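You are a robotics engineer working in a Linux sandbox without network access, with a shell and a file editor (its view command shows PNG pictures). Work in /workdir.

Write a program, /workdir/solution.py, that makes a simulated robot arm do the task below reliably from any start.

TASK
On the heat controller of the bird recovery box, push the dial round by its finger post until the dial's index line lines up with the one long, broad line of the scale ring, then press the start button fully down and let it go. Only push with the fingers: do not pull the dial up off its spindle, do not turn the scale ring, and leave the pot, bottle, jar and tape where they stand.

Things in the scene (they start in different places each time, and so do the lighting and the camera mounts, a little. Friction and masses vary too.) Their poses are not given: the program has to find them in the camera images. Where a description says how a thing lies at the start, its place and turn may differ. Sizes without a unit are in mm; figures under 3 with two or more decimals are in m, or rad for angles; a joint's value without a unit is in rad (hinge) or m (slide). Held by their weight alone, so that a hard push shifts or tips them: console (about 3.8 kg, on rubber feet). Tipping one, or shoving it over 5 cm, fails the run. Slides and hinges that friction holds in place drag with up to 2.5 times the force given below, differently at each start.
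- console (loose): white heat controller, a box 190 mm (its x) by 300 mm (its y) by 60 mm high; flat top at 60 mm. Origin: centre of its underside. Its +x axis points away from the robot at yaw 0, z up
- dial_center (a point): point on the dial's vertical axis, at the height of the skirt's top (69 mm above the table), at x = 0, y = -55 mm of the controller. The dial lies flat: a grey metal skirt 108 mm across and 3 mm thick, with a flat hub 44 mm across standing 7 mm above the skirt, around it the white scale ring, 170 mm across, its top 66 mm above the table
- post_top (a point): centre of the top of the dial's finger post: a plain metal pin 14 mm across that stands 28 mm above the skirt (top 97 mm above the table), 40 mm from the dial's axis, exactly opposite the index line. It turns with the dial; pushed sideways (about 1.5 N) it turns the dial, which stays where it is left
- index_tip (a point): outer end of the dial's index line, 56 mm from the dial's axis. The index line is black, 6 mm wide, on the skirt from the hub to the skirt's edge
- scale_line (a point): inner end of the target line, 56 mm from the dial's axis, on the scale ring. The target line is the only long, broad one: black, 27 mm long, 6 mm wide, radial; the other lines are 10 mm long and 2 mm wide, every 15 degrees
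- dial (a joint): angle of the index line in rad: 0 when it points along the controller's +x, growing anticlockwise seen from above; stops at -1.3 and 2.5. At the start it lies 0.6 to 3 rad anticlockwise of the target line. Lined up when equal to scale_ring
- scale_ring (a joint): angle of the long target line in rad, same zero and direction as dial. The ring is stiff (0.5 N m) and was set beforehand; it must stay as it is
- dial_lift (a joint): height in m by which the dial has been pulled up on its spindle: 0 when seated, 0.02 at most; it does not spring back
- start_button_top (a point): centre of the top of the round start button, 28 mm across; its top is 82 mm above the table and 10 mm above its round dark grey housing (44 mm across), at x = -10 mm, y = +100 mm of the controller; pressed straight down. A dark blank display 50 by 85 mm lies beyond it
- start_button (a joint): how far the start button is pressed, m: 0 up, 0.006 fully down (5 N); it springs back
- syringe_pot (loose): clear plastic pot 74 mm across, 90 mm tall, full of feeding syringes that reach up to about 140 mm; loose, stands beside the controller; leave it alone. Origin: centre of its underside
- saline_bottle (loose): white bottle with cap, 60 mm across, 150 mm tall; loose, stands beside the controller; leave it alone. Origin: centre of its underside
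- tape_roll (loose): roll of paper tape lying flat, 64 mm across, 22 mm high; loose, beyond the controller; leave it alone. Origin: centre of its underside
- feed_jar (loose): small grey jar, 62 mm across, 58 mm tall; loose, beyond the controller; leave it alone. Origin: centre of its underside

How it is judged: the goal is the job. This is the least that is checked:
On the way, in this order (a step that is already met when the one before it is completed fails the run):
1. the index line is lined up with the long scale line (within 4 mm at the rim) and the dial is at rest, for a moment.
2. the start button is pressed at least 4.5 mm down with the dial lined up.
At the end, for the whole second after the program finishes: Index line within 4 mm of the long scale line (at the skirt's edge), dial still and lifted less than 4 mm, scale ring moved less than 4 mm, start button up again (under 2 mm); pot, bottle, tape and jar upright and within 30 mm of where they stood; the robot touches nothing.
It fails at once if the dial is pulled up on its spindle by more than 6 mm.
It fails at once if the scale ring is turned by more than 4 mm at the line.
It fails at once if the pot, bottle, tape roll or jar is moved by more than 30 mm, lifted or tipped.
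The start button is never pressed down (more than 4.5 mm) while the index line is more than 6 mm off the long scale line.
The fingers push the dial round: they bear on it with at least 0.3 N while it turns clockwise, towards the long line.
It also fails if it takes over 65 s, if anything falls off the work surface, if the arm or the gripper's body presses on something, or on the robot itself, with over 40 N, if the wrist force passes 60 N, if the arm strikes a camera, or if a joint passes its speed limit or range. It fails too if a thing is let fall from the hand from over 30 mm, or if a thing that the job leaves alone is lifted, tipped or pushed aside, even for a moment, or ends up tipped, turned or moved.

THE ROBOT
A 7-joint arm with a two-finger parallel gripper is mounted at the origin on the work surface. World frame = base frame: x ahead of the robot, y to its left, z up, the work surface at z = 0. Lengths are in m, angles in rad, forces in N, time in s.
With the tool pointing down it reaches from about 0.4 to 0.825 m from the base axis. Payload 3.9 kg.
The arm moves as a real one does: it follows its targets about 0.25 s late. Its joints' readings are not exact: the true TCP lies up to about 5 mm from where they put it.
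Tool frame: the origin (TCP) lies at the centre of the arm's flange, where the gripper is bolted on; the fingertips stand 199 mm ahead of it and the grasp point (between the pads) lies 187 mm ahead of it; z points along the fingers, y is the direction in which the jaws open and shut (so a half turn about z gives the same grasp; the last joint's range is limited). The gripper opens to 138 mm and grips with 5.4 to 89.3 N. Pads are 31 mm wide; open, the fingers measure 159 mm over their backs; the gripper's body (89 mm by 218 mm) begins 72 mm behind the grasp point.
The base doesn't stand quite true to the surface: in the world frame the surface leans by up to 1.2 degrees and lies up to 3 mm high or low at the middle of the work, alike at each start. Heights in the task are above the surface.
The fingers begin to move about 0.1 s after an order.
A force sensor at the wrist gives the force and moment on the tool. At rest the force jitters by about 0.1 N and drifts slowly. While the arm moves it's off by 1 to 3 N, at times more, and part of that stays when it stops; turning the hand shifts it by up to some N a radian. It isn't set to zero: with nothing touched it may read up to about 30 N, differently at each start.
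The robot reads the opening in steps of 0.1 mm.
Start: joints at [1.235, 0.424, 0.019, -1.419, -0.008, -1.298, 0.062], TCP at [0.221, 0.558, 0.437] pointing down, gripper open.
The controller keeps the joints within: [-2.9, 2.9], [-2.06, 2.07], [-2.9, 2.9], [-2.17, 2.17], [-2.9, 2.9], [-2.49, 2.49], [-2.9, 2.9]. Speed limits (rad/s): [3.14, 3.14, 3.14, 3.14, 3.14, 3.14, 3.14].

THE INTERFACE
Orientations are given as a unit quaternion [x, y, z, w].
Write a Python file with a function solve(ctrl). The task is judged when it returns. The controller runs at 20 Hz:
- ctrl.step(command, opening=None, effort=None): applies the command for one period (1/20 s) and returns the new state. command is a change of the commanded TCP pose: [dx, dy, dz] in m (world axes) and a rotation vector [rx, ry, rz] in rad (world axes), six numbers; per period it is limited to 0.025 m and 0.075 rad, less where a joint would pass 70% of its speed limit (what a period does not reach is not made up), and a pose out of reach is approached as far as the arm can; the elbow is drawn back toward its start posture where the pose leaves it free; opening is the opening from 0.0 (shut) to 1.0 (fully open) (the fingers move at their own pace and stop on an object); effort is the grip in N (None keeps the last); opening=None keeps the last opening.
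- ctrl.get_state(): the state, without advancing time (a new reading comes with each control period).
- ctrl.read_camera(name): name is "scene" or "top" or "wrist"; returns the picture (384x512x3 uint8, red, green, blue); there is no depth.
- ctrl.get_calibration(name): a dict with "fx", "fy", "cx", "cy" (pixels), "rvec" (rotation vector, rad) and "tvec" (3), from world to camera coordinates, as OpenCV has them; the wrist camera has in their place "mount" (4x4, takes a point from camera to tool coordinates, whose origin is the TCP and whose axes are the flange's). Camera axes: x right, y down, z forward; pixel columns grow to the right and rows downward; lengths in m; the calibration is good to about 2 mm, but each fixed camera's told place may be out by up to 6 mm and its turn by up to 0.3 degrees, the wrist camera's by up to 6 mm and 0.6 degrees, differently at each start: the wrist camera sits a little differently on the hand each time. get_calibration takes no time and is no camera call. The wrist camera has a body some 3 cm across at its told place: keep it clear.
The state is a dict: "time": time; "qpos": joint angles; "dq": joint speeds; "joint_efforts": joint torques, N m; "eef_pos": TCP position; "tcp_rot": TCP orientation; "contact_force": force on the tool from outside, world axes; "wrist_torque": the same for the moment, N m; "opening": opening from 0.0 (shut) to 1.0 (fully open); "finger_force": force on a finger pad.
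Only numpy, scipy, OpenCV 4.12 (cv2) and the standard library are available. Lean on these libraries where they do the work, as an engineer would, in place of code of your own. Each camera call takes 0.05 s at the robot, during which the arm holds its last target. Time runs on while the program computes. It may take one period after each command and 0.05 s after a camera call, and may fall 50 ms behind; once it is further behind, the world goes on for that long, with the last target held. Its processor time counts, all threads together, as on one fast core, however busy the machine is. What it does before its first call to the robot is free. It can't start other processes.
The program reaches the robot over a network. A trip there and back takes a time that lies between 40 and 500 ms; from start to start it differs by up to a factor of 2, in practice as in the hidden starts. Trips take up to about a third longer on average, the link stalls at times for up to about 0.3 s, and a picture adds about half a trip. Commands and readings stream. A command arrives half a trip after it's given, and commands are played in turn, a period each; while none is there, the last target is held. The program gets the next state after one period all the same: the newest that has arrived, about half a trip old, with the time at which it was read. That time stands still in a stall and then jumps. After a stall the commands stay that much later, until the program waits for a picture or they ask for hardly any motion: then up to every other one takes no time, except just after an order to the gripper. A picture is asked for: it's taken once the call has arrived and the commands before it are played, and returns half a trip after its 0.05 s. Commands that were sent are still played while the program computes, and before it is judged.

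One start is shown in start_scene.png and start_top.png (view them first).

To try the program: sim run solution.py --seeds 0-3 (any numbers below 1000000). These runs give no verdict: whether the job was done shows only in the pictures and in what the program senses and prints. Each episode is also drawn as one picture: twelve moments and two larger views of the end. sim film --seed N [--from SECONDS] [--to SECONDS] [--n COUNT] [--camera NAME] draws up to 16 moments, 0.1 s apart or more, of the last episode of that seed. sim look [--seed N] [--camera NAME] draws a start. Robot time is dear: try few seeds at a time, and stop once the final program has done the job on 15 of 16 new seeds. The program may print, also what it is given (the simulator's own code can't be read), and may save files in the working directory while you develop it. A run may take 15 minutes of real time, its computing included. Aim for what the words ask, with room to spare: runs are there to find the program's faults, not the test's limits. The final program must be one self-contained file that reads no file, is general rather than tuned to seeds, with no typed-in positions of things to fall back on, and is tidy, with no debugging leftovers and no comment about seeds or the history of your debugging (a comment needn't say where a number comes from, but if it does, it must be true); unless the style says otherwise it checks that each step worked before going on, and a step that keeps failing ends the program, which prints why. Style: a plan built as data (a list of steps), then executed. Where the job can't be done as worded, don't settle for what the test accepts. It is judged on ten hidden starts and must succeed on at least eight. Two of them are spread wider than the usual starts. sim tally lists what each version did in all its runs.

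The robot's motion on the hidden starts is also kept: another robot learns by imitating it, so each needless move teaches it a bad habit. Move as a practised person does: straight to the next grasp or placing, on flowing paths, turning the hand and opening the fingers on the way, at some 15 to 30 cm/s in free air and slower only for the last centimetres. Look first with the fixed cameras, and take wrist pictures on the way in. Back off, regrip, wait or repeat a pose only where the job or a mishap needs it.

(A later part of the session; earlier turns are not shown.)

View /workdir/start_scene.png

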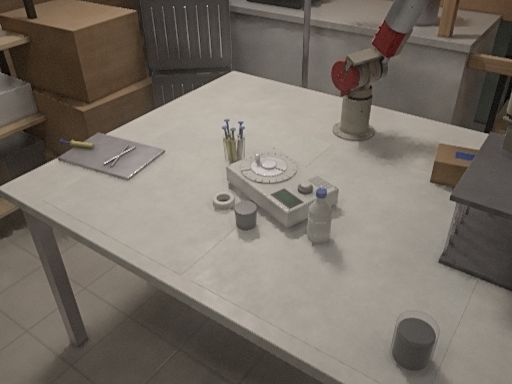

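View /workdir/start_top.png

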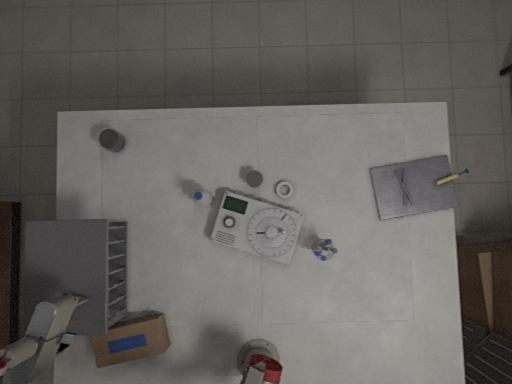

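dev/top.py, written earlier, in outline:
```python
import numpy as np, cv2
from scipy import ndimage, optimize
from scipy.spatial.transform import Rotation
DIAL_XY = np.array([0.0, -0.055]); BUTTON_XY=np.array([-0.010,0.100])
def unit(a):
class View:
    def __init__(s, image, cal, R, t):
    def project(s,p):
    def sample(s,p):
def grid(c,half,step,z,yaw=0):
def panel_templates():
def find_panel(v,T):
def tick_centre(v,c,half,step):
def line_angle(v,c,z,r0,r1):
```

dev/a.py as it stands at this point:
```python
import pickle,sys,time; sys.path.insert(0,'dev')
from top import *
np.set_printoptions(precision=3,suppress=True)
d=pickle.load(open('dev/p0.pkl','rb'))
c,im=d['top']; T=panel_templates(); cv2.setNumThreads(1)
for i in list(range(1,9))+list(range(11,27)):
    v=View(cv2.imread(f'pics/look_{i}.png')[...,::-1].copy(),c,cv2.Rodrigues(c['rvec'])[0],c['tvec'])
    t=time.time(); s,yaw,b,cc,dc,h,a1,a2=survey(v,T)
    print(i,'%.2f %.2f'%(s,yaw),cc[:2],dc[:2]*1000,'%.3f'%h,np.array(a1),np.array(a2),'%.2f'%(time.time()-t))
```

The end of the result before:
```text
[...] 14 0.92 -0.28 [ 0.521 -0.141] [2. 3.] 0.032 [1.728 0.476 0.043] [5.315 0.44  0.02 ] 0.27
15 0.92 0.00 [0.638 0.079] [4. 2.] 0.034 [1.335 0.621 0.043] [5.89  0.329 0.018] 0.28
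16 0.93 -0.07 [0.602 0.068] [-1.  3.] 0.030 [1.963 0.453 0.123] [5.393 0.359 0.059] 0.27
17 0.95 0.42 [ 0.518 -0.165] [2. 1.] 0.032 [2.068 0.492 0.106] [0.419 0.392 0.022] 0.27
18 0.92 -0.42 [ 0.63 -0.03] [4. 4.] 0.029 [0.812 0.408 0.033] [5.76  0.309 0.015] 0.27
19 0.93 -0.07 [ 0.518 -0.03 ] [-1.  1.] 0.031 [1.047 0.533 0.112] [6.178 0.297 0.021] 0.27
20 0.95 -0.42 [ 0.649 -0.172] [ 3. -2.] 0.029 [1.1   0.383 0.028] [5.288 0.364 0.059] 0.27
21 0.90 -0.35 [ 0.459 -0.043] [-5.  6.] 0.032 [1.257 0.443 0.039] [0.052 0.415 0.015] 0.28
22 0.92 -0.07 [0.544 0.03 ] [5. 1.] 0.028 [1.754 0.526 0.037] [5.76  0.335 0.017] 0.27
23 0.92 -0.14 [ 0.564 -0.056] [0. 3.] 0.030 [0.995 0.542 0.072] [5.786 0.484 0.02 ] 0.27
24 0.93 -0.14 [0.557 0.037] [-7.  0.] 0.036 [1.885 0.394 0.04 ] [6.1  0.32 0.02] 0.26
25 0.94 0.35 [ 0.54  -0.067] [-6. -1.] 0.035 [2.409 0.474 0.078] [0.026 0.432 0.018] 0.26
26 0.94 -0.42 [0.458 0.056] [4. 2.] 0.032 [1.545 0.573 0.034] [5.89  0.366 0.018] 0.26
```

```bash
cd /workdir; (cat dev/top.py; cat <<'E'
import pickle,time
def solve(ctrl):
    T=panel_templates()
    log=[];pics=[]
    s0=ctrl.get_state()
    cal=ctrl.get_calibration('top'); top=ctrl.read_camera('top'); wc=ctrl.get_calibration('wrist')
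    v=View(top,cal,cv2.Rodrigues(cal['rvec'])[0],cal['tvec'])
    s,yaw,b,c,_,h,a1,a2=survey(v,T)
    th=a1[0]; ph=th-(th-a2[0])%(2*np.pi)
    tgt=[s0['eef_pos'].copy(),Rotation.from_quat(s0['tcp_rot'])]
    Rm=tgt[1].as_matrix(); h0=np.arctan2(Rm[1,0],Rm[0,0])
    def rot(h): return Rotation.from_euler('xz',[np.pi,h])
    def go(p,h):
        p=p+[0,0,0.199]; R=rot(h)
        st=ctrl.step(np.r_[p-tgt[0],(R*tgt[1].inv()).as_rotvec()],opening=0.0); tgt[0]=p;tgt[1]=R
        log.append((p,h,st))
    def path(f,T):
        n=int(T*20)
        for i in range(1,n+1):
            u=i/n; go(*f(u*u*(3-2*u)))
    def pic(tag):
        sb=ctrl.get_state(); im=ctrl.read_camera('wrist'); pics.append((tag,im,sb,ctrl.get_state(),len(log)))
    def hold(n):
        p,h,_=log[-1]
        for i in range(n): go(p-[0,0,0.199],h)
    def beh(a,z,gap): return np.r_[c[:2],z]-0.04*unit(a)-(0.0175+gap)*unit(a+np.pi/2)
    p0=s0['eef_pos']-[0,0,0.199]; p1=beh(th,0.16,0.01)
    pic('start')
    def f(u):
        p=p0+(p1-p0)*u; p[2]=p0[2]+(p1[2]-p0[2])*u**6; return p,h0+(th-h0)*u
    path(f,3.4); pic('arrive'); pic('arrive2'); hold(12); pic('rest')
    path(lambda u:(beh(th,0.16-0.045*u,0.01),th),0.8); hold(10); pic('low')
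    path(lambda u:(beh(th+(ph-th)*u,0.115,0.0),th+(ph-th)*u),2.2); pic('end0'); hold(14); pic('end')
    for k in range(3):
        path(lambda u:(beh(ph-0.025*(k+u),0.115,0.0),ph),0.2); hold(12); pic('nudge')
    pb=log[-1][0]-[0,0,0.199]; q=np.r_[b[:2],0.115]
    path(lambda u:(pb+(q-pb)*u,ph),1.2); hold(14); pic('button')
    pickle.dump(dict(log=log,pics=pics,cal=cal,top=top,wc=wc,c=c,b=b,th=th,ph=ph,s0=s0),open('dev/d_%d.pkl'%int(wc['fx']*1000),'wb'))
    print(wc['fx'],th,ph,c)
E
) > dev/p1.py; sim run dev/p1.py --seeds 0-2; ls dev
```

```text
seed 0: ran (16.23 s, 0.32 s of it while the program computed)
  peaks (forces smoothed over 0.04 s; joint_speed as a share of its limit): {'wrist_N': 2.29, 'joint_speed': 0.34}
  printed:
    387.3093958517065 2.146754979953025 0.39269908169872414 [ 0.54247451 -0.00809982  0.066     ]
seed 1: ran (16.27 s, 0.33 s of it while the program computed)
  peaks (forces smoothed over 0.04 s; joint_speed as a share of its limit): {'wrist_N': 2.18, 'joint_speed': 0.4}
  printed:
    387.3093958517065 1.7278759594743862 -0.23561944901923404 [0.61300779 0.07946624 0.066     ]
seed 2: ran (16.27 s, 0.31 s of it while the program computed)
  peaks (forces smoothed over 0.04 s; joint_speed as a share of its limit): {'wrist_N': 2.28, 'joint_speed': 0.38}
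  printed:
    387.3093958517065 1.6231562043547263 -0.28797932657906467 [ 0.62455516 -0.111692    0.066     ]
seed 0 drawn, picture: /workdir/pics/film_4_0.png
seed 1 drawn, picture: /workdir/pics/film_4_1.png
seed 2 drawn, picture: /workdir/pics/film_4_2.png
3 run
a.py
closed.png
d_387309.pkl
p0.pkl
p0.py
p1.py
top.py
```

```bash
cd /workdir; cat > dev/a.py <<'E'
import pickle,sys,time; sys.path.insert(0,'dev')
from top import *
np.set_printoptions(precision=1,suppress=True,linewidth=200)
d=pickle.load(open('dev/d_387309.pkl','rb'))
print(d['wc']['mount'][:3,3]*1000, d['s0']['eef_pos']*1000)
for tag,im,sb,sa,n in d['pics']: print(tag,n,round(sb['time'],3),round(sa['time'],3),sb['eef_pos']*1000,sa['eef_pos']*1000)
for i,(p,h,s) in enumerate(d['log']):
    if i%3==0:
        R=Rotation.from_quat(s['tcp_rot']); e=(R*Rotation.from_euler('xz',[np.pi,h]).inv()).as_rotvec()
        print(i,'%.2f'%s['time'],p*1000,(s['eef_pos']-p)*1000,e*1000,(s['eef_pos']+R.apply([0,0,.199])-p+[0,0,.199])*1000,s['contact_force'])
ims=[p[1][...,::-1] for p in d['pics']]; ims+= [ims[0]*0]*(12-len(ims))
cv2.imwrite('m.png',np.vstack([np.hstack(ims[i:i+4]) for i in (0,4,8)]))
E
python3 dev/a.py
```

View /workdir/m.png

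```text
[74.1  5.7 19.7] [215.6 559.9 436.7]
start 0 0.533 0.692 [215.2 560.  436.8] [215.2 560.  436.8]
arrive 68 4.092 4.258 [ 642.7 -138.8  373.9] [ 653.6 -147.9  364.7]
arrive2 68 4.258 4.425 [ 653.6 -147.9  364.7] [ 658.1 -150.8  361. ]
rest 80 5.017 5.192 [ 660.6 -152.3  359.2] [ 661.2 -152.5  358.8]
low 106 6.492 6.658 [ 659.9 -152.4  315.1] [ 659.9 -152.4  314.5]
end0 150 8.858 9.033 [ 588.6 -124.2  312.8] [ 587.6 -120.9  313. ]
end 164 9.733 9.958 [ 586.8 -119.9  314.6] [ 586.9 -119.6  314.6]
nudge 180 10.75 10.925 [ 586.9 -118.2  314.6] [ 586.9 -118.2  314.5]
nudge 196 11.725 11.883 [ 586.8 -117.2  314.6] [ 586.8 -117.2  314.6]
nudge 212 12.683 12.85 [ 586.7 -116.1  314.6] [ 586.7 -116.   314.6]
button 250 14.75 14.933 [653.7  38.9 314.5] [653.8  40.9 314.3]
0 0.74 [215.8 559.4 436.7] [-0.7  0.7  0.1] [0.  7.7 0.5] [-2.3  0.7  0.1] [ -0.7  -4.8 -19.6]
3 0.89 [219.9 552.8 436.7] [-4.8  7.3  0.1] [ 0.   7.6 -3.4] [-6.3  7.3  0.1] [ -0.7  -5.  -19.5]
6 1.04 [228.5 538.8 436.7] [-11.1  20.2   2. ] [  4.4   0.9 -11.4] [-11.3  21.1   2. ] [ -1.4  -5.  -19.3]
9 1.18 [241.2 518.3 436.7] [-16.5  34.7   3.5] [ 13.8  -7.9 -23. ] [-14.9  37.4   3.5] [ -1.5  -4.5 -19.3]
12 1.34 [257.5 491.9 436.7] [-22.6  44.4   1.9] [  3.7  -8.5 -32.6] [-20.9  45.1   1.9] [ -0.8  -5.4 -21. ]
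15 1.49 [277.  460.4 436.7] [-29.1  56.    1.6] [  1.8 -10.8 -40.5] [-27.   56.3   1.6] [  0.1  -5.1 -20.5]
18 1.64 [299.1 424.5 436.7] [-35.5  66.8   1.9] [  2.  -11.1 -47. ] [-33.3  67.2   1.9] [ -0.3  -4.9 -20.1]
21 1.78 [323.6 385.  436.7] [-41.9  77.7   2.1] [  2.2 -11.4 -53.7] [-39.6  78.1   2.1] [ -0.9  -4.3 -20.5]
24 1.93 [349.8 342.5 436.6] [-46.3  85.4   2.4] [  2.3 -11.7 -58.4] [-43.9  85.8   2.4] [ -2.9  -4.7 -20. ]
27 2.09 [377.4 297.8 436.5] [-48.3  89.1   2.7] [  2.1 -11.7 -60.8] [-46.   89.4   2.7] [ -0.2  -4.6 -20.1]
30 2.24 [405.9 251.7 436.2] [-51.1  93.    3. ] [ -0.6  -9.5 -63.5] [-49.2  92.9   3. ] [ -1.7  -4.3 -19.3]
33 2.39 [434.8 204.8 435.5] [-52.8  95.8   3.6] [ -0.6  -8.8 -64.9] [-51.1  95.7   3.6] [ -2.2  -4.4 -19.6]
36 2.54 [463.8 158.  434.1] [-53.7  97.1   4.7] [  0.1  -8.7 -65.3] [-52.   97.1   4.8] [ -0.4  -4.7 -19.3]
39 2.69 [492.3 111.8 431.8] [-56.8  94.8   6.1] [ -0.1  -5.7 -64.9] [-55.6  94.7   6.1] [ -2.3  -5.9 -20.8]
42 2.84 [519.9  67.2 428. ] [-56.4  93.3   8.3] [  1.2  -6.5 -63.4] [-55.1  93.5   8.3] [ -1.   -4.9 -21. ]
45 2.98 [546.1  24.7 422.4] [-56.2  93.   11.9] [  1.6  -6.8 -62.5] [-54.8  93.2  11.9] [ -0.4  -5.1 -19.5]
48 3.14 [570.5 -14.9 414.8] [-51.8  85.8  15.9] [  1.5  -6.6 -58.2] [-50.5  86.1  15.9] [ -0.6  -5.6 -19.2]
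51 3.28 [592.7 -50.8 405.3] [-49.7  79.3  21. ] [ -0.5  -6.9 -60.5] [-48.3  79.1  21. ] [ -0.3  -5.4 -20.8]
54 3.44 [612.2 -82.3 394.2] [-43.8  65.1  24.6] [ -1.4  -6.6 -61.2] [-42.5  64.8  24.6] [ -1.1  -4.3 -18.6]
57 3.59 [ 628.4 -108.6  382.6] [-38.6  53.2  27.2] [ -2.2  -6.  -58.9] [-37.4  52.7  27.2] [ -0.3  -5.1 -19. ]
60 3.73 [ 641.1 -129.2  371.8] [-33.1  43.6  28. ] [ -0.9  -5.7 -53.4] [-32.   43.4  28. ] [ -1.1  -6.2 -19.7]
63 3.89 [ 649.7 -143.1  363.5] [-24.7  29.3  24.4] [  1.3  -5.3 -45.3] [-23.6  29.5  24.4] [ -0.5  -4.6 -19.2]
66 4.03 [ 653.8 -149.7  359.3] [-16.2  16.   18.7] [  0.7  -4.6 -36.6] [-15.2  16.1  18.7] [  1.1  -6.5 -20.3]
69 4.53 [ 654.1 -150.2  359. ] [ 5.  -1.   1.2] [ 3.7 -6.3 -7.5] [ 6.3 -0.3  1.2] [ -0.8  -4.5 -19.2]
72 4.67 [ 654.1 -150.2  359. ] [ 5.5 -1.3  0.8] [ 3.8 -5.5 -6.5] [ 6.5 -0.6  0.8] [ -0.5  -4.6 -19.1]
75 4.83 [ 654.1 -150.2  359. ] [ 5.9 -1.7  0.6] [ 3.6 -6.3 -5.4] [ 7.1 -1.   0.6] [ -0.3  -4.5 -19.6]
78 4.97 [ 654.1 -150.2  359. ] [ 6.3 -2.   0.2] [ 3.4 -6.6 -6.4] [ 7.6 -1.4  0.2] [ -0.6  -5.  -19.7]
81 5.29 [ 654.1 -150.2  357.1] [ 7.3 -2.4  1.6] [ 3.3 -6.9 -7.2] [ 8.7 -1.8  1.6] [ -0.7  -4.8 -19.6]
84 5.43 [ 654.1 -150.2  348.6] [ 7.6 -2.5  9.9] [ 3.2 -7.4 -7.2] [ 9.1 -1.8  9.9] [ -0.9  -4.6 -19.3]
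87 5.59 [ 654.1 -150.2  336.5] [ 6.8 -2.3 18.9] [ 3.3 -7.  -7.4] [ 8.2 -1.7 18.9] [ -1.4  -4.2 -19.5]
90 5.74 [ 654.1 -150.2  324.4] [ 5.8 -2.2 25.9] [  2.8 -10.6  -7.4] [ 7.9 -1.7 25.9] [ -0.3  -5.4 -19.3]
93 5.89 [ 654.1 -150.2  315.9] [ 5.5 -2.2 25.7] [  2.2 -13.6  -7.4] [ 8.2 -1.8 25.7] [ -0.1  -5.8 -19.2]
96 6.03 [ 654.1 -150.2  314. ] [ 5.5 -2.1 15.3] [  3.1 -10.   -7.5] [ 7.5 -1.5 15.3] [ -1.2  -4.4 -19.1]
99 6.19 [ 654.1 -150.2  314. ] [ 5.7 -2.1  5.7] [ 3.4 -7.5 -7.5] [ 7.2 -1.5  5.7] [ -0.8  -4.9 -20. ]
102 6.34 [ 654.1 -150.2  314. ] [ 5.8 -2.2  2.2] [ 3.4 -7.1 -7.5] [ 7.2 -1.5  2.2] [ -0.3  -5.  -20. ]
105 6.49 [ 654.1 -150.2  314. ] [ 5.8 -2.2  1.1] [ 3.4 -7.  -7.5] [ 7.2 -1.5  1.1] [ -0.7  -5.2 -19.7]
108 6.81 [ 643.1 -151.2  314. ] [16.8 -1.2  0.1] [ 3.4 -6.4 18. ] [18.1 -0.5  0.1] [  0.1  -5.  -19. ]
111 6.95 [ 640.3 -152.4  314. ] [16.1  0.1 -5.3] [ 3.8 -3.6 86. ] [16.8  0.9 -5.3] [ -0.4  -4.9 -20.6]
114 7.11 [ 635.7 -153.9  314. ] [15.2  1.7 -3.3] [  4.8  -0.5 165.4] [15.2  2.6 -3.3] [  0.2  -4.5 -19.2]
117 7.26 [ 629.6 -155.1  314. ] [16.7 -0.3 -1.7] [  2.8  -2.4 237.4] [17.1  0.3 -1.7] [ -1.   -5.6 -19.2]
120 7.40 [ 622.4 -155.3  314. ] [19.7 -1.  -1.7] [  2.4  -3.  308.2] [20.2 -0.5 -1.7] [ -0.7  -4.7 -19.9]
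123 7.56 [ 614.5 -154.2  314. ] [21.4 -3.2 -1.7] [  1.2  -2.9 350.1] [22.  -2.9 -1.7] [  0.2  -5.2 -19.2]
126 7.71 [ 606.5 -151.5  314. ] [22.5 -6.1 -1.6] [ -0.   -2.7 383. ] [23.  -6.  -1.6] [ -0.6  -5.7 -20.4]
129 7.86 [ 599.2 -147.2  314. ] [22.2 -9.2 -1.6] [ -1.3  -2.2 399.7] [22.7 -9.4 -1.6] [ -2.1  -6.  -19.6]
132 8.00 [ 592.9 -141.8  314. ] [ 21.2 -12.2  -1.5] [ -2.4  -1.5 410.8] [ 21.6 -12.6  -1.5] [ -0.9  -5.2 -18.7]
135 8.15 [ 588.1 -135.7  314. ] [ 18.8 -14.2  -1.4] [ -3.5  -0.7 395.1] [ 19.  -14.9  -1.4] [ -0.7  -6.6 -19.1]
138 8.31 [ 584.7 -129.6  314. ] [ 15.5 -14.8  -1.3] [ -4.4   0.3 352.8] [ 15.6 -15.7  -1.3] [ -1.2  -4.7 -20.5]
141 8.46 [ 582.7 -124.2  314. ] [ 12.6 -14.3  -1.3] [ -5.1   1.2 308.1] [ 12.5 -15.3  -1.3] [  0.5  -6.1 -19.9]
144 8.61 [ 581.7 -120.1  314. ] [ 10.1 -12.5  -1.2] [ -5.6   2.  248. ] [  9.9 -13.6  -1.2] [ -0.8  -5.7 -20.7]
147 8.76 [ 581.3 -117.6  314. ] [ 8.3 -9.6 -1.2] [ -5.9   2.6 172.3] [  7.9 -10.8  -1.2] [ -0.6  -5.3 -20.3]
150 9.07 [ 581.2 -117.1  314. ] [ 6.1 -3.7 -0.8] [-5.8  2.2 16.9] [ 5.7 -4.8 -0.8] [ -1.6  -5.2 -19.7]
153 9.22 [ 581.2 -117.1  314. ] [ 5.3 -4.6  0.1] [-7.8  0.6 -5.6] [ 5.2 -6.1  0.1] [ -1.   -5.8 -20.5]
156 9.38 [ 581.2 -117.1  314. ] [ 5.8 -1.9  0.3] [-7.4 -0.4 -6.6] [ 5.9 -3.4  0.4] [ -1.2  -5.1 -19.3]
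159 9.53 [ 581.2 -117.1  314. ] [ 6.  -1.   0.5] [-7.3 -0.8 -6. ] [ 6.1 -2.4  0.5] [ -1.4  -5.6 -19.5]
162 9.62 [ 581.2 -117.1  314. ] [ 5.9 -1.5  0.5] [-7.4 -0.9 -6.9] [ 6.  -3.   0.5] [ -1.6  -5.4 -19.6]
165 10.06 [ 581.2 -116.6  314. ] [ 5.8 -2.9  0.6] [-7.4 -1.1 -7.9] [ 6.  -4.4  0.6] [ -1.3  -5.3 -19.6]
168 10.21 [ 581.1 -116.   314. ] [ 5.9 -3.2  0.5] [-7.5 -1.  -7.7] [ 6.1 -4.7  0.5] [ -1.4  -5.4 -19.8]
171 10.36 [ 581.1 -116.   314. ] [ 5.8 -2.6  0.5] [-7.4 -1.  -7.5] [ 6.  -4.1  0.5] [ -1.2  -5.5 -19.8]
174 10.51 [ 581.1 -116.   314. ] [ 5.8 -2.3  0.6] [-7.4 -1.  -7.4] [ 6.  -3.8  0.6] [ -1.3  -5.4 -19.9]
177 10.66 [ 581.1 -116.   314. ] [ 5.8 -2.2  0.6] [-7.4 -1.  -7.5] [ 6.  -3.7  0.6] [ -1.2  -5.4 -19.9]
180 10.97 [ 581.1 -115.9  314. ] [ 5.8 -2.4  0.6] [-7.4 -1.  -7.5] [ 6.  -3.9  0.6] [ -1.2  -5.5 -19.8]
183 11.12 [ 581.  -114.9  314. ] [ 5.9 -3.3  0.6] [-7.5 -1.  -7.6] [ 6.1 -4.8  0.6] [ -1.4  -5.5 -19.8]
186 11.28 [ 581.  -114.9  314. ] [ 5.8 -2.8  0.5] [-7.5 -1.  -7.5] [ 6.  -4.3  0.5] [ -1.3  -5.3 -19.4]
189 11.43 [ 581.  -114.9  314. ] [ 5.8 -2.4  0.5] [-7.4 -1.  -7.4] [ 6.  -3.8  0.5] [ -1.4  -5.5 -19.5]
192 11.57 [ 581.  -114.9  314. ] [ 5.8 -2.2  0.6] [-7.4 -1.  -7.4] [ 6.  -3.7  0.6] [ -1.3  -5.7 -19.6]
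195 11.72 [ 581.  -114.9  314. ] [ 5.8 -2.2  0.6] [-7.5 -1.  -7.5] [ 6.  -3.7  0.6] [ -1.3  -5.7 -19.5]
198 12.03 [ 581. -114.  314.] [ 5.8 -3.1  0.6] [-7.4 -1.  -7.5] [ 6.  -4.6  0.6] [ -1.2  -5.7 -19.6]
201 12.18 [ 580.9 -113.8  314. ] [ 5.8 -3.1  0.5] [-7.5 -1.  -7.5] [ 6.  -4.6  0.5] [ -1.1  -5.5 -19.6]
204 12.32 [ 580.9 -113.8  314. ] [ 5.8 -2.5  0.5] [-7.4 -1.  -7.4] [ 6.  -4.   0.5] [ -1.1  -5.6 -19.7]
207 12.48 [ 580.9 -113.8  314. ] [ 5.8 -2.3  0.6] [-7.4 -1.1 -7.4] [ 6.  -3.8  0.6] [ -1.1  -5.7 -19.7]
210 12.63 [ 580.9 -113.8  314. ] [ 5.8 -2.2  0.6] [-7.5 -1.  -7.5] [ 6.  -3.7  0.6] [ -1.1  -5.8 -19.7]
213 12.95 [ 582.3 -110.7  314. ] [ 4.4 -5.3  0.6] [-7.4 -1.  -7.5] [ 4.7 -6.8  0.6] [ -1.1  -5.8 -19.6]
216 13.10 [588.5 -96.2 314. ] [ -1.6 -19.6   0.6] [-7.7 -1.  -7.8] [ -1.4 -21.1   0.6] [ -1.1  -5.9 -19.5]
219 13.25 [598.3 -72.9 314. ] [-10.4 -39.4   0.3] [ -8.3  -0.6 -10.8] [-10.3 -41.1   0.3] [ -1.6  -5.7 -19.2]
222 13.40 [610.3 -44.8 314. ] [-18.8 -53.5   0.7] [ -6.8   1.1 -10.8] [-19.  -54.8   0.7] [ -2.  -6. -21.]
225 13.55 [622.8 -15.4 314. ] [-20.3 -60.9   2.8] [-7.2 -4.2 -8.7] [-19.5 -62.3   2.9] [ -1.8  -5.3 -19.8]
228 13.70 [634.2  11.5 314. ] [-20.1 -60.9   2.4] [-6.8 -3.6 -7.4] [-19.4 -62.3   2.4] [ -1.6  -6.6 -19.9]
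231 13.85 [643.   32.3 314. ] [-16.9 -53.4   2.3] [-6.4 -3.4 -6.6] [-16.2 -54.7   2.3] [ -0.9  -6.2 -20.4]
234 14.00 [647.7  43.2 314. ] [-10.5 -37.8   2.2] [-6.3 -3.2 -5.6] [ -9.9 -39.    2.2] [ -2.2  -6.  -19.5]
237 14.15 [648.  44. 314.] [ -2.  -15.3   1.5] [-6.8 -2.5 -0.9] [ -1.5 -16.7   1.5] [  0.   -5.4 -19.2]
240 14.30 [648.  44. 314.] [ 3.1 -2.5  0.7] [-5.8 -2.7  0.9] [ 3.6 -3.7  0.7] [ -0.8  -4.  -20. ]
243 14.44 [648.  44. 314.] [ 4.9 -3.8  0.6] [-8.  -1.9 -6.6] [ 5.3 -5.4  0.7] [ -1.2  -5.4 -19.4]
246 14.60 [648.  44. 314.] [ 5.7 -5.7  0.6] [ -7.8  -1.3 -11.9] [ 6.  -7.2  0.6] [ -1.4  -4.8 -19.3]
249 14.75 [648.  44. 314.] [ 5.7 -5.1  0.5] [ -7.7   0.  -11.7] [ 5.7 -6.6  0.5] [ -1.1  -4.8 -19.4]
```

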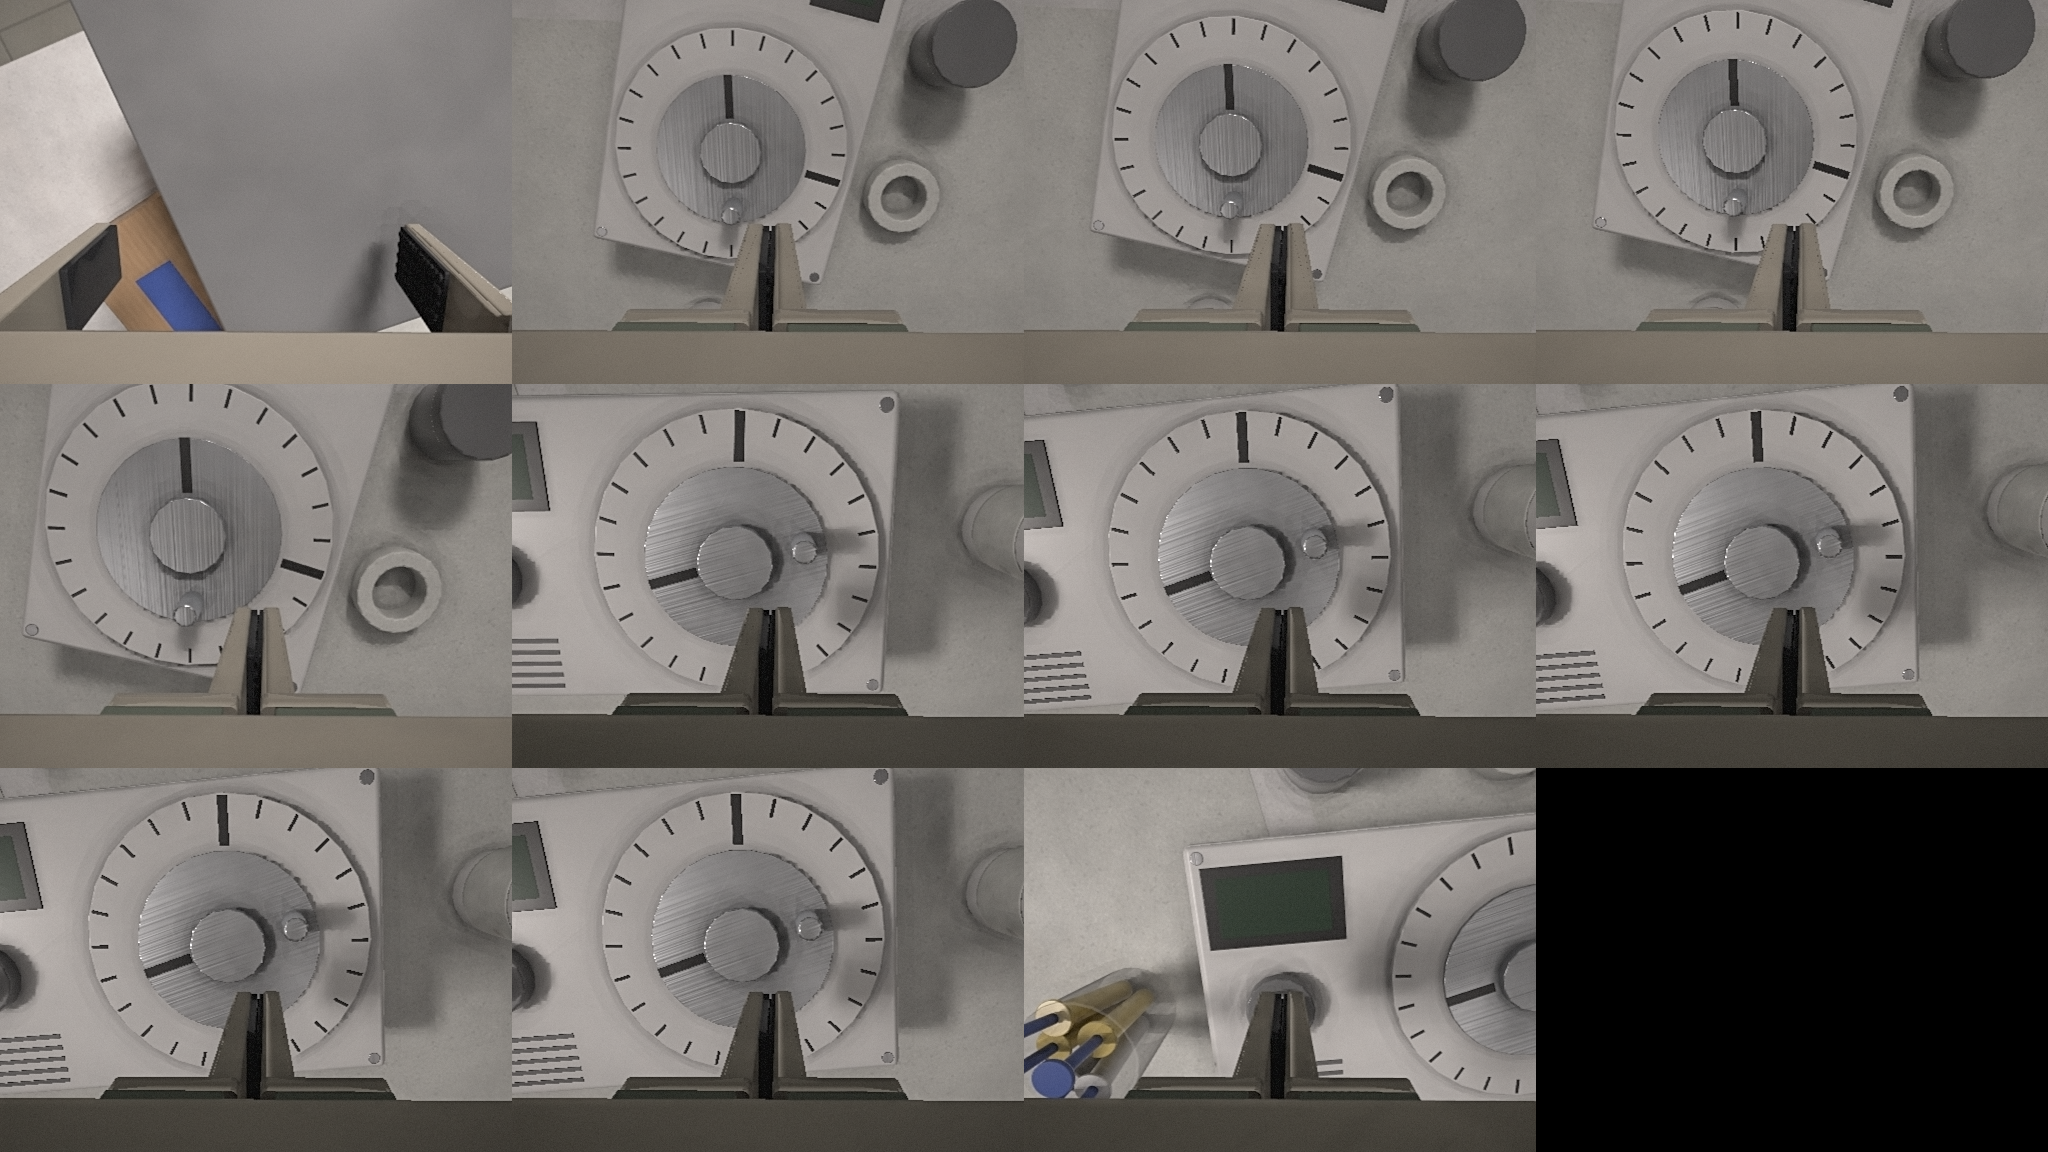

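```bash
cd /workdir; for s in $(seq 0 15); do sim look --seed $s --camera wrist; done | tail -16 | tr '\n' ' '; python3 -c "
import cv2,numpy as np,glob
fs=sorted(glob.glob('pics/look_*.png'),key=lambda f:int(f[10:-4]))[-16:]
ims=[cv2.imread(f)[190:] for f in fs]
cv2.imwrite('m.png',np.vstack([np.hstack(ims[i:i+4]) for i in range(0,16,4)]))
import pickle
d=pickle.load(open('dev/d_387309.pkl','rb')); e=pickle.load(open('dev/p0.pkl','rb'))
cv2.imwrite('m2.png',cv2.resize(np.vstack([i[200:350,80:430,::-1] for i in (d['pics'][3][1],d['pics'][6][1],e['closed'])]),None,fx=4,fy=4,interpolation=cv2.INTER_CUBIC))
print(d['cal'],d['wc'])
"
```

View /workdir/m.png

View /workdir/m2.png

```text
picture: /workdir/pics/look_27.png picture: /workdir/pics/look_28.png picture: /workdir/pics/look_29.png picture: /workdir/pics/look_30.png picture: /workdir/pics/look_31.png picture: /workdir/pics/look_32.png picture: /workdir/pics/look_33.png picture: /workdir/pics/look_34.png picture: /workdir/pics/look_35.png picture: /workdir/pics/look_36.png picture: /workdir/pics/look_37.png picture: /workdir/pics/look_38.png picture: /workdir/pics/look_39.png picture: /workdir/pics/look_40.png picture: /workdir/pics/look_41.png picture: /workdir/pics/look_42.png {'fx': 359.14000152271444, 'fy': 359.14000152271444, 'cx': 256.94169484677553, 'cy': 192.55093601331552, 'rvec': array([ 2.22756076, -2.19231233,  0.09376429]), 'tvec': array([-0.02241469,  0.61078129,  1.31848815])} {'fx': 387.3093958517065, 'fy': 387.3093958517065, 'cx': 264.92740312988724, 'cy': 188.30778244235873, 'mount': array([[ 6.03462664e-04, -9.67938347e-01, -2.51187165e-01,
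         7.40988520e-02],
       [ 9.99999487e-01,  7.88558897e-04, -6.36234897e-04,
         5.68714336e-03],
       [ 8.13912029e-04, -2.51186653e-01,  9.67938326e-01,
         1.96614097e-02],
       [ 0.00000000e+00,  0.00000000e+00,  0.00000000e+00,
         1.00000000e+00]])}
```

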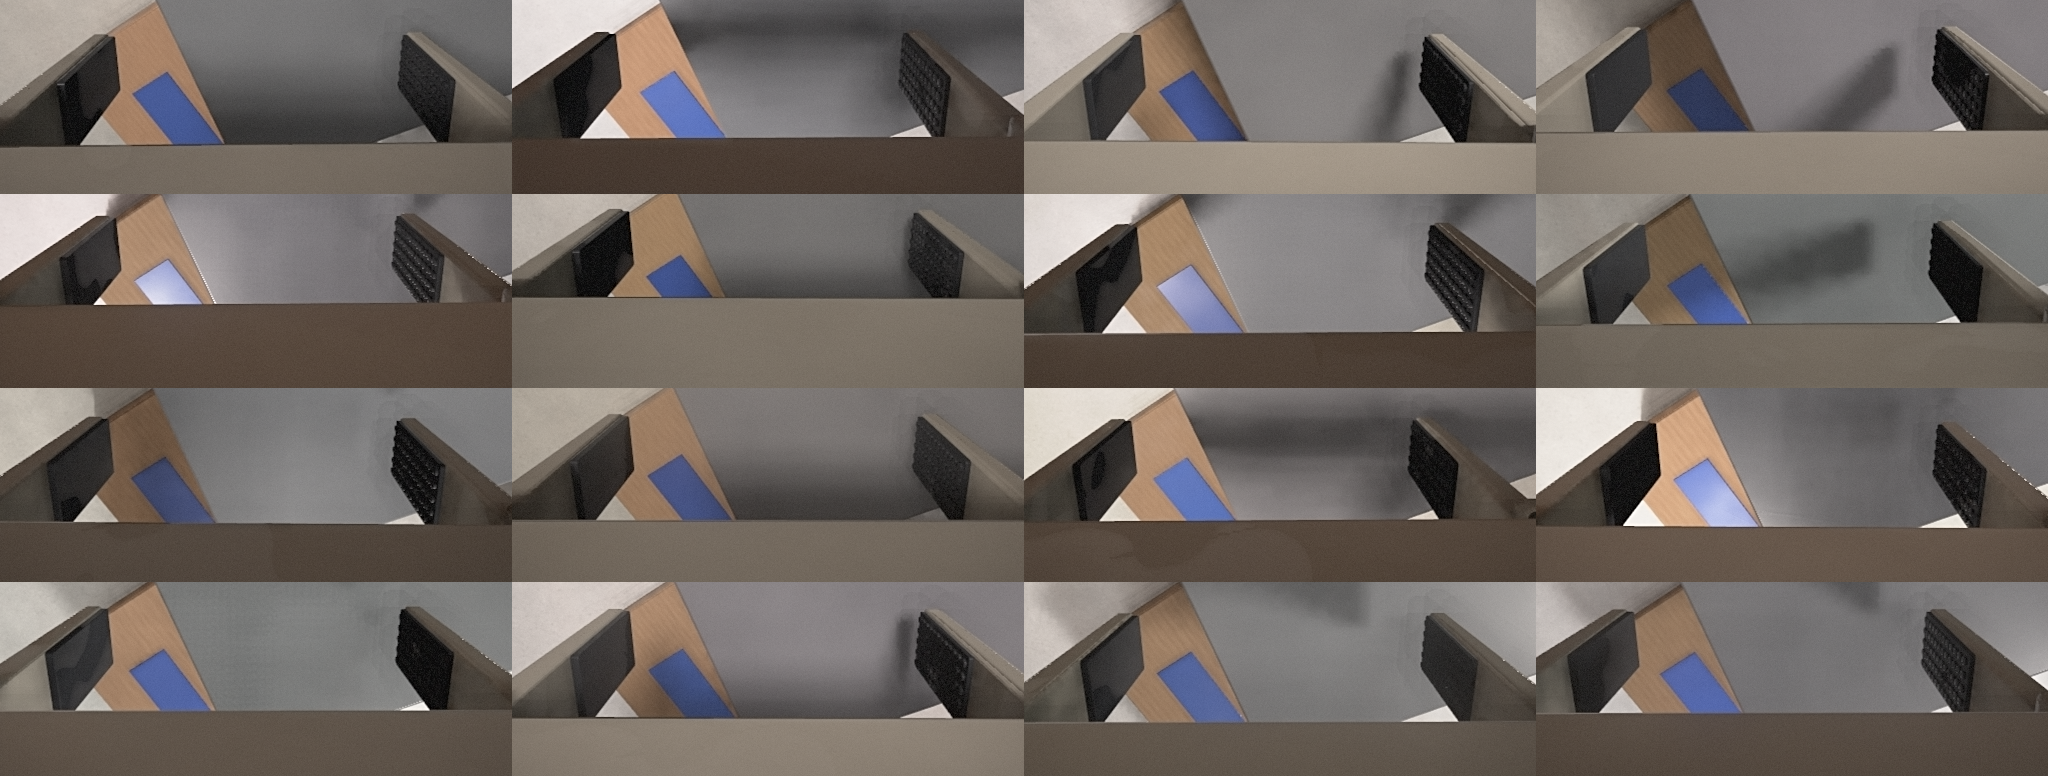

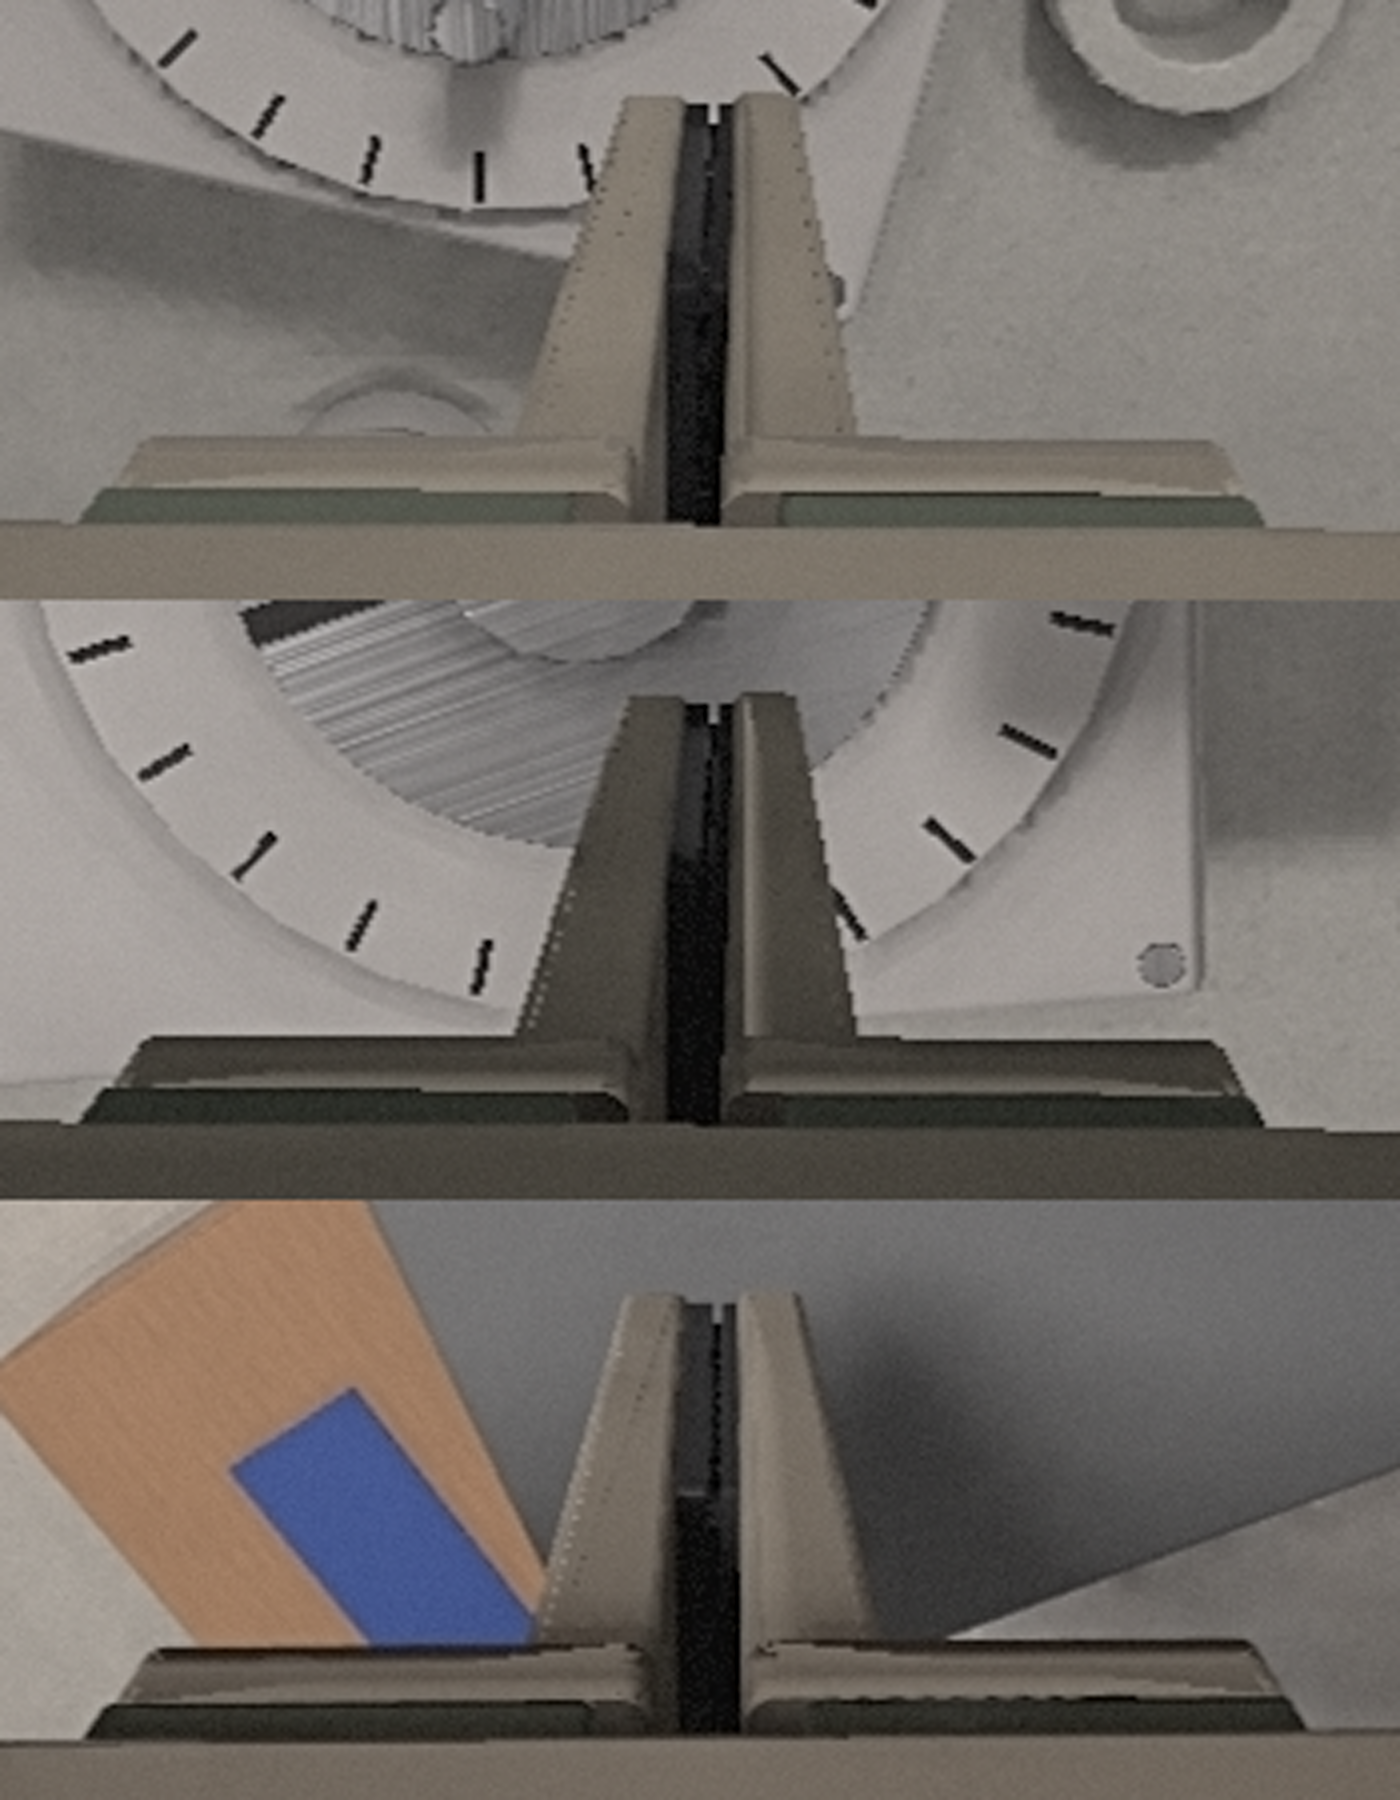

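```bash
cd /workdir; cat > dev/a.py <<'E'
import pickle,sys,time; sys.path.insert(0,'dev')
from top import *
d=pickle.load(open('dev/d_387309.pkl','rb')); wc=d['wc']; M=np.linalg.inv(wc['mount'])
rows=[]
for i in (27,29,31,32,39,41):
    im=cv2.imread(f'pics/look_{i}.png'); v=View(im[...,::-1].copy(),wc,M[:3,:3],M[:3,3])
    big=cv2.resize(cv2.convertScaleAbs(im,alpha=1.5),None,fx=4,fy=4,interpolation=cv2.INTER_CUBIC)
    for s in(-1,1):
        P=np.array([[.0155,s*.069,.199],[-.0155,s*.069,.199],[-.0155,s*.069,.155],[.0155,s*.069,.155]])
        cv2.polylines(big,[(v.project(P)*4+1.5).astype(np.int32)],True,(0,0,255))
    rows.append(np.hstack([big[780:1380,140:560],big[780:1380,1500:1920]]))
cv2.imwrite('m.png',np.vstack([np.hstack(rows[i:i+2]) for i in (0,2,4)]))
E
python3 dev/a.py
```

View /workdir/m.png

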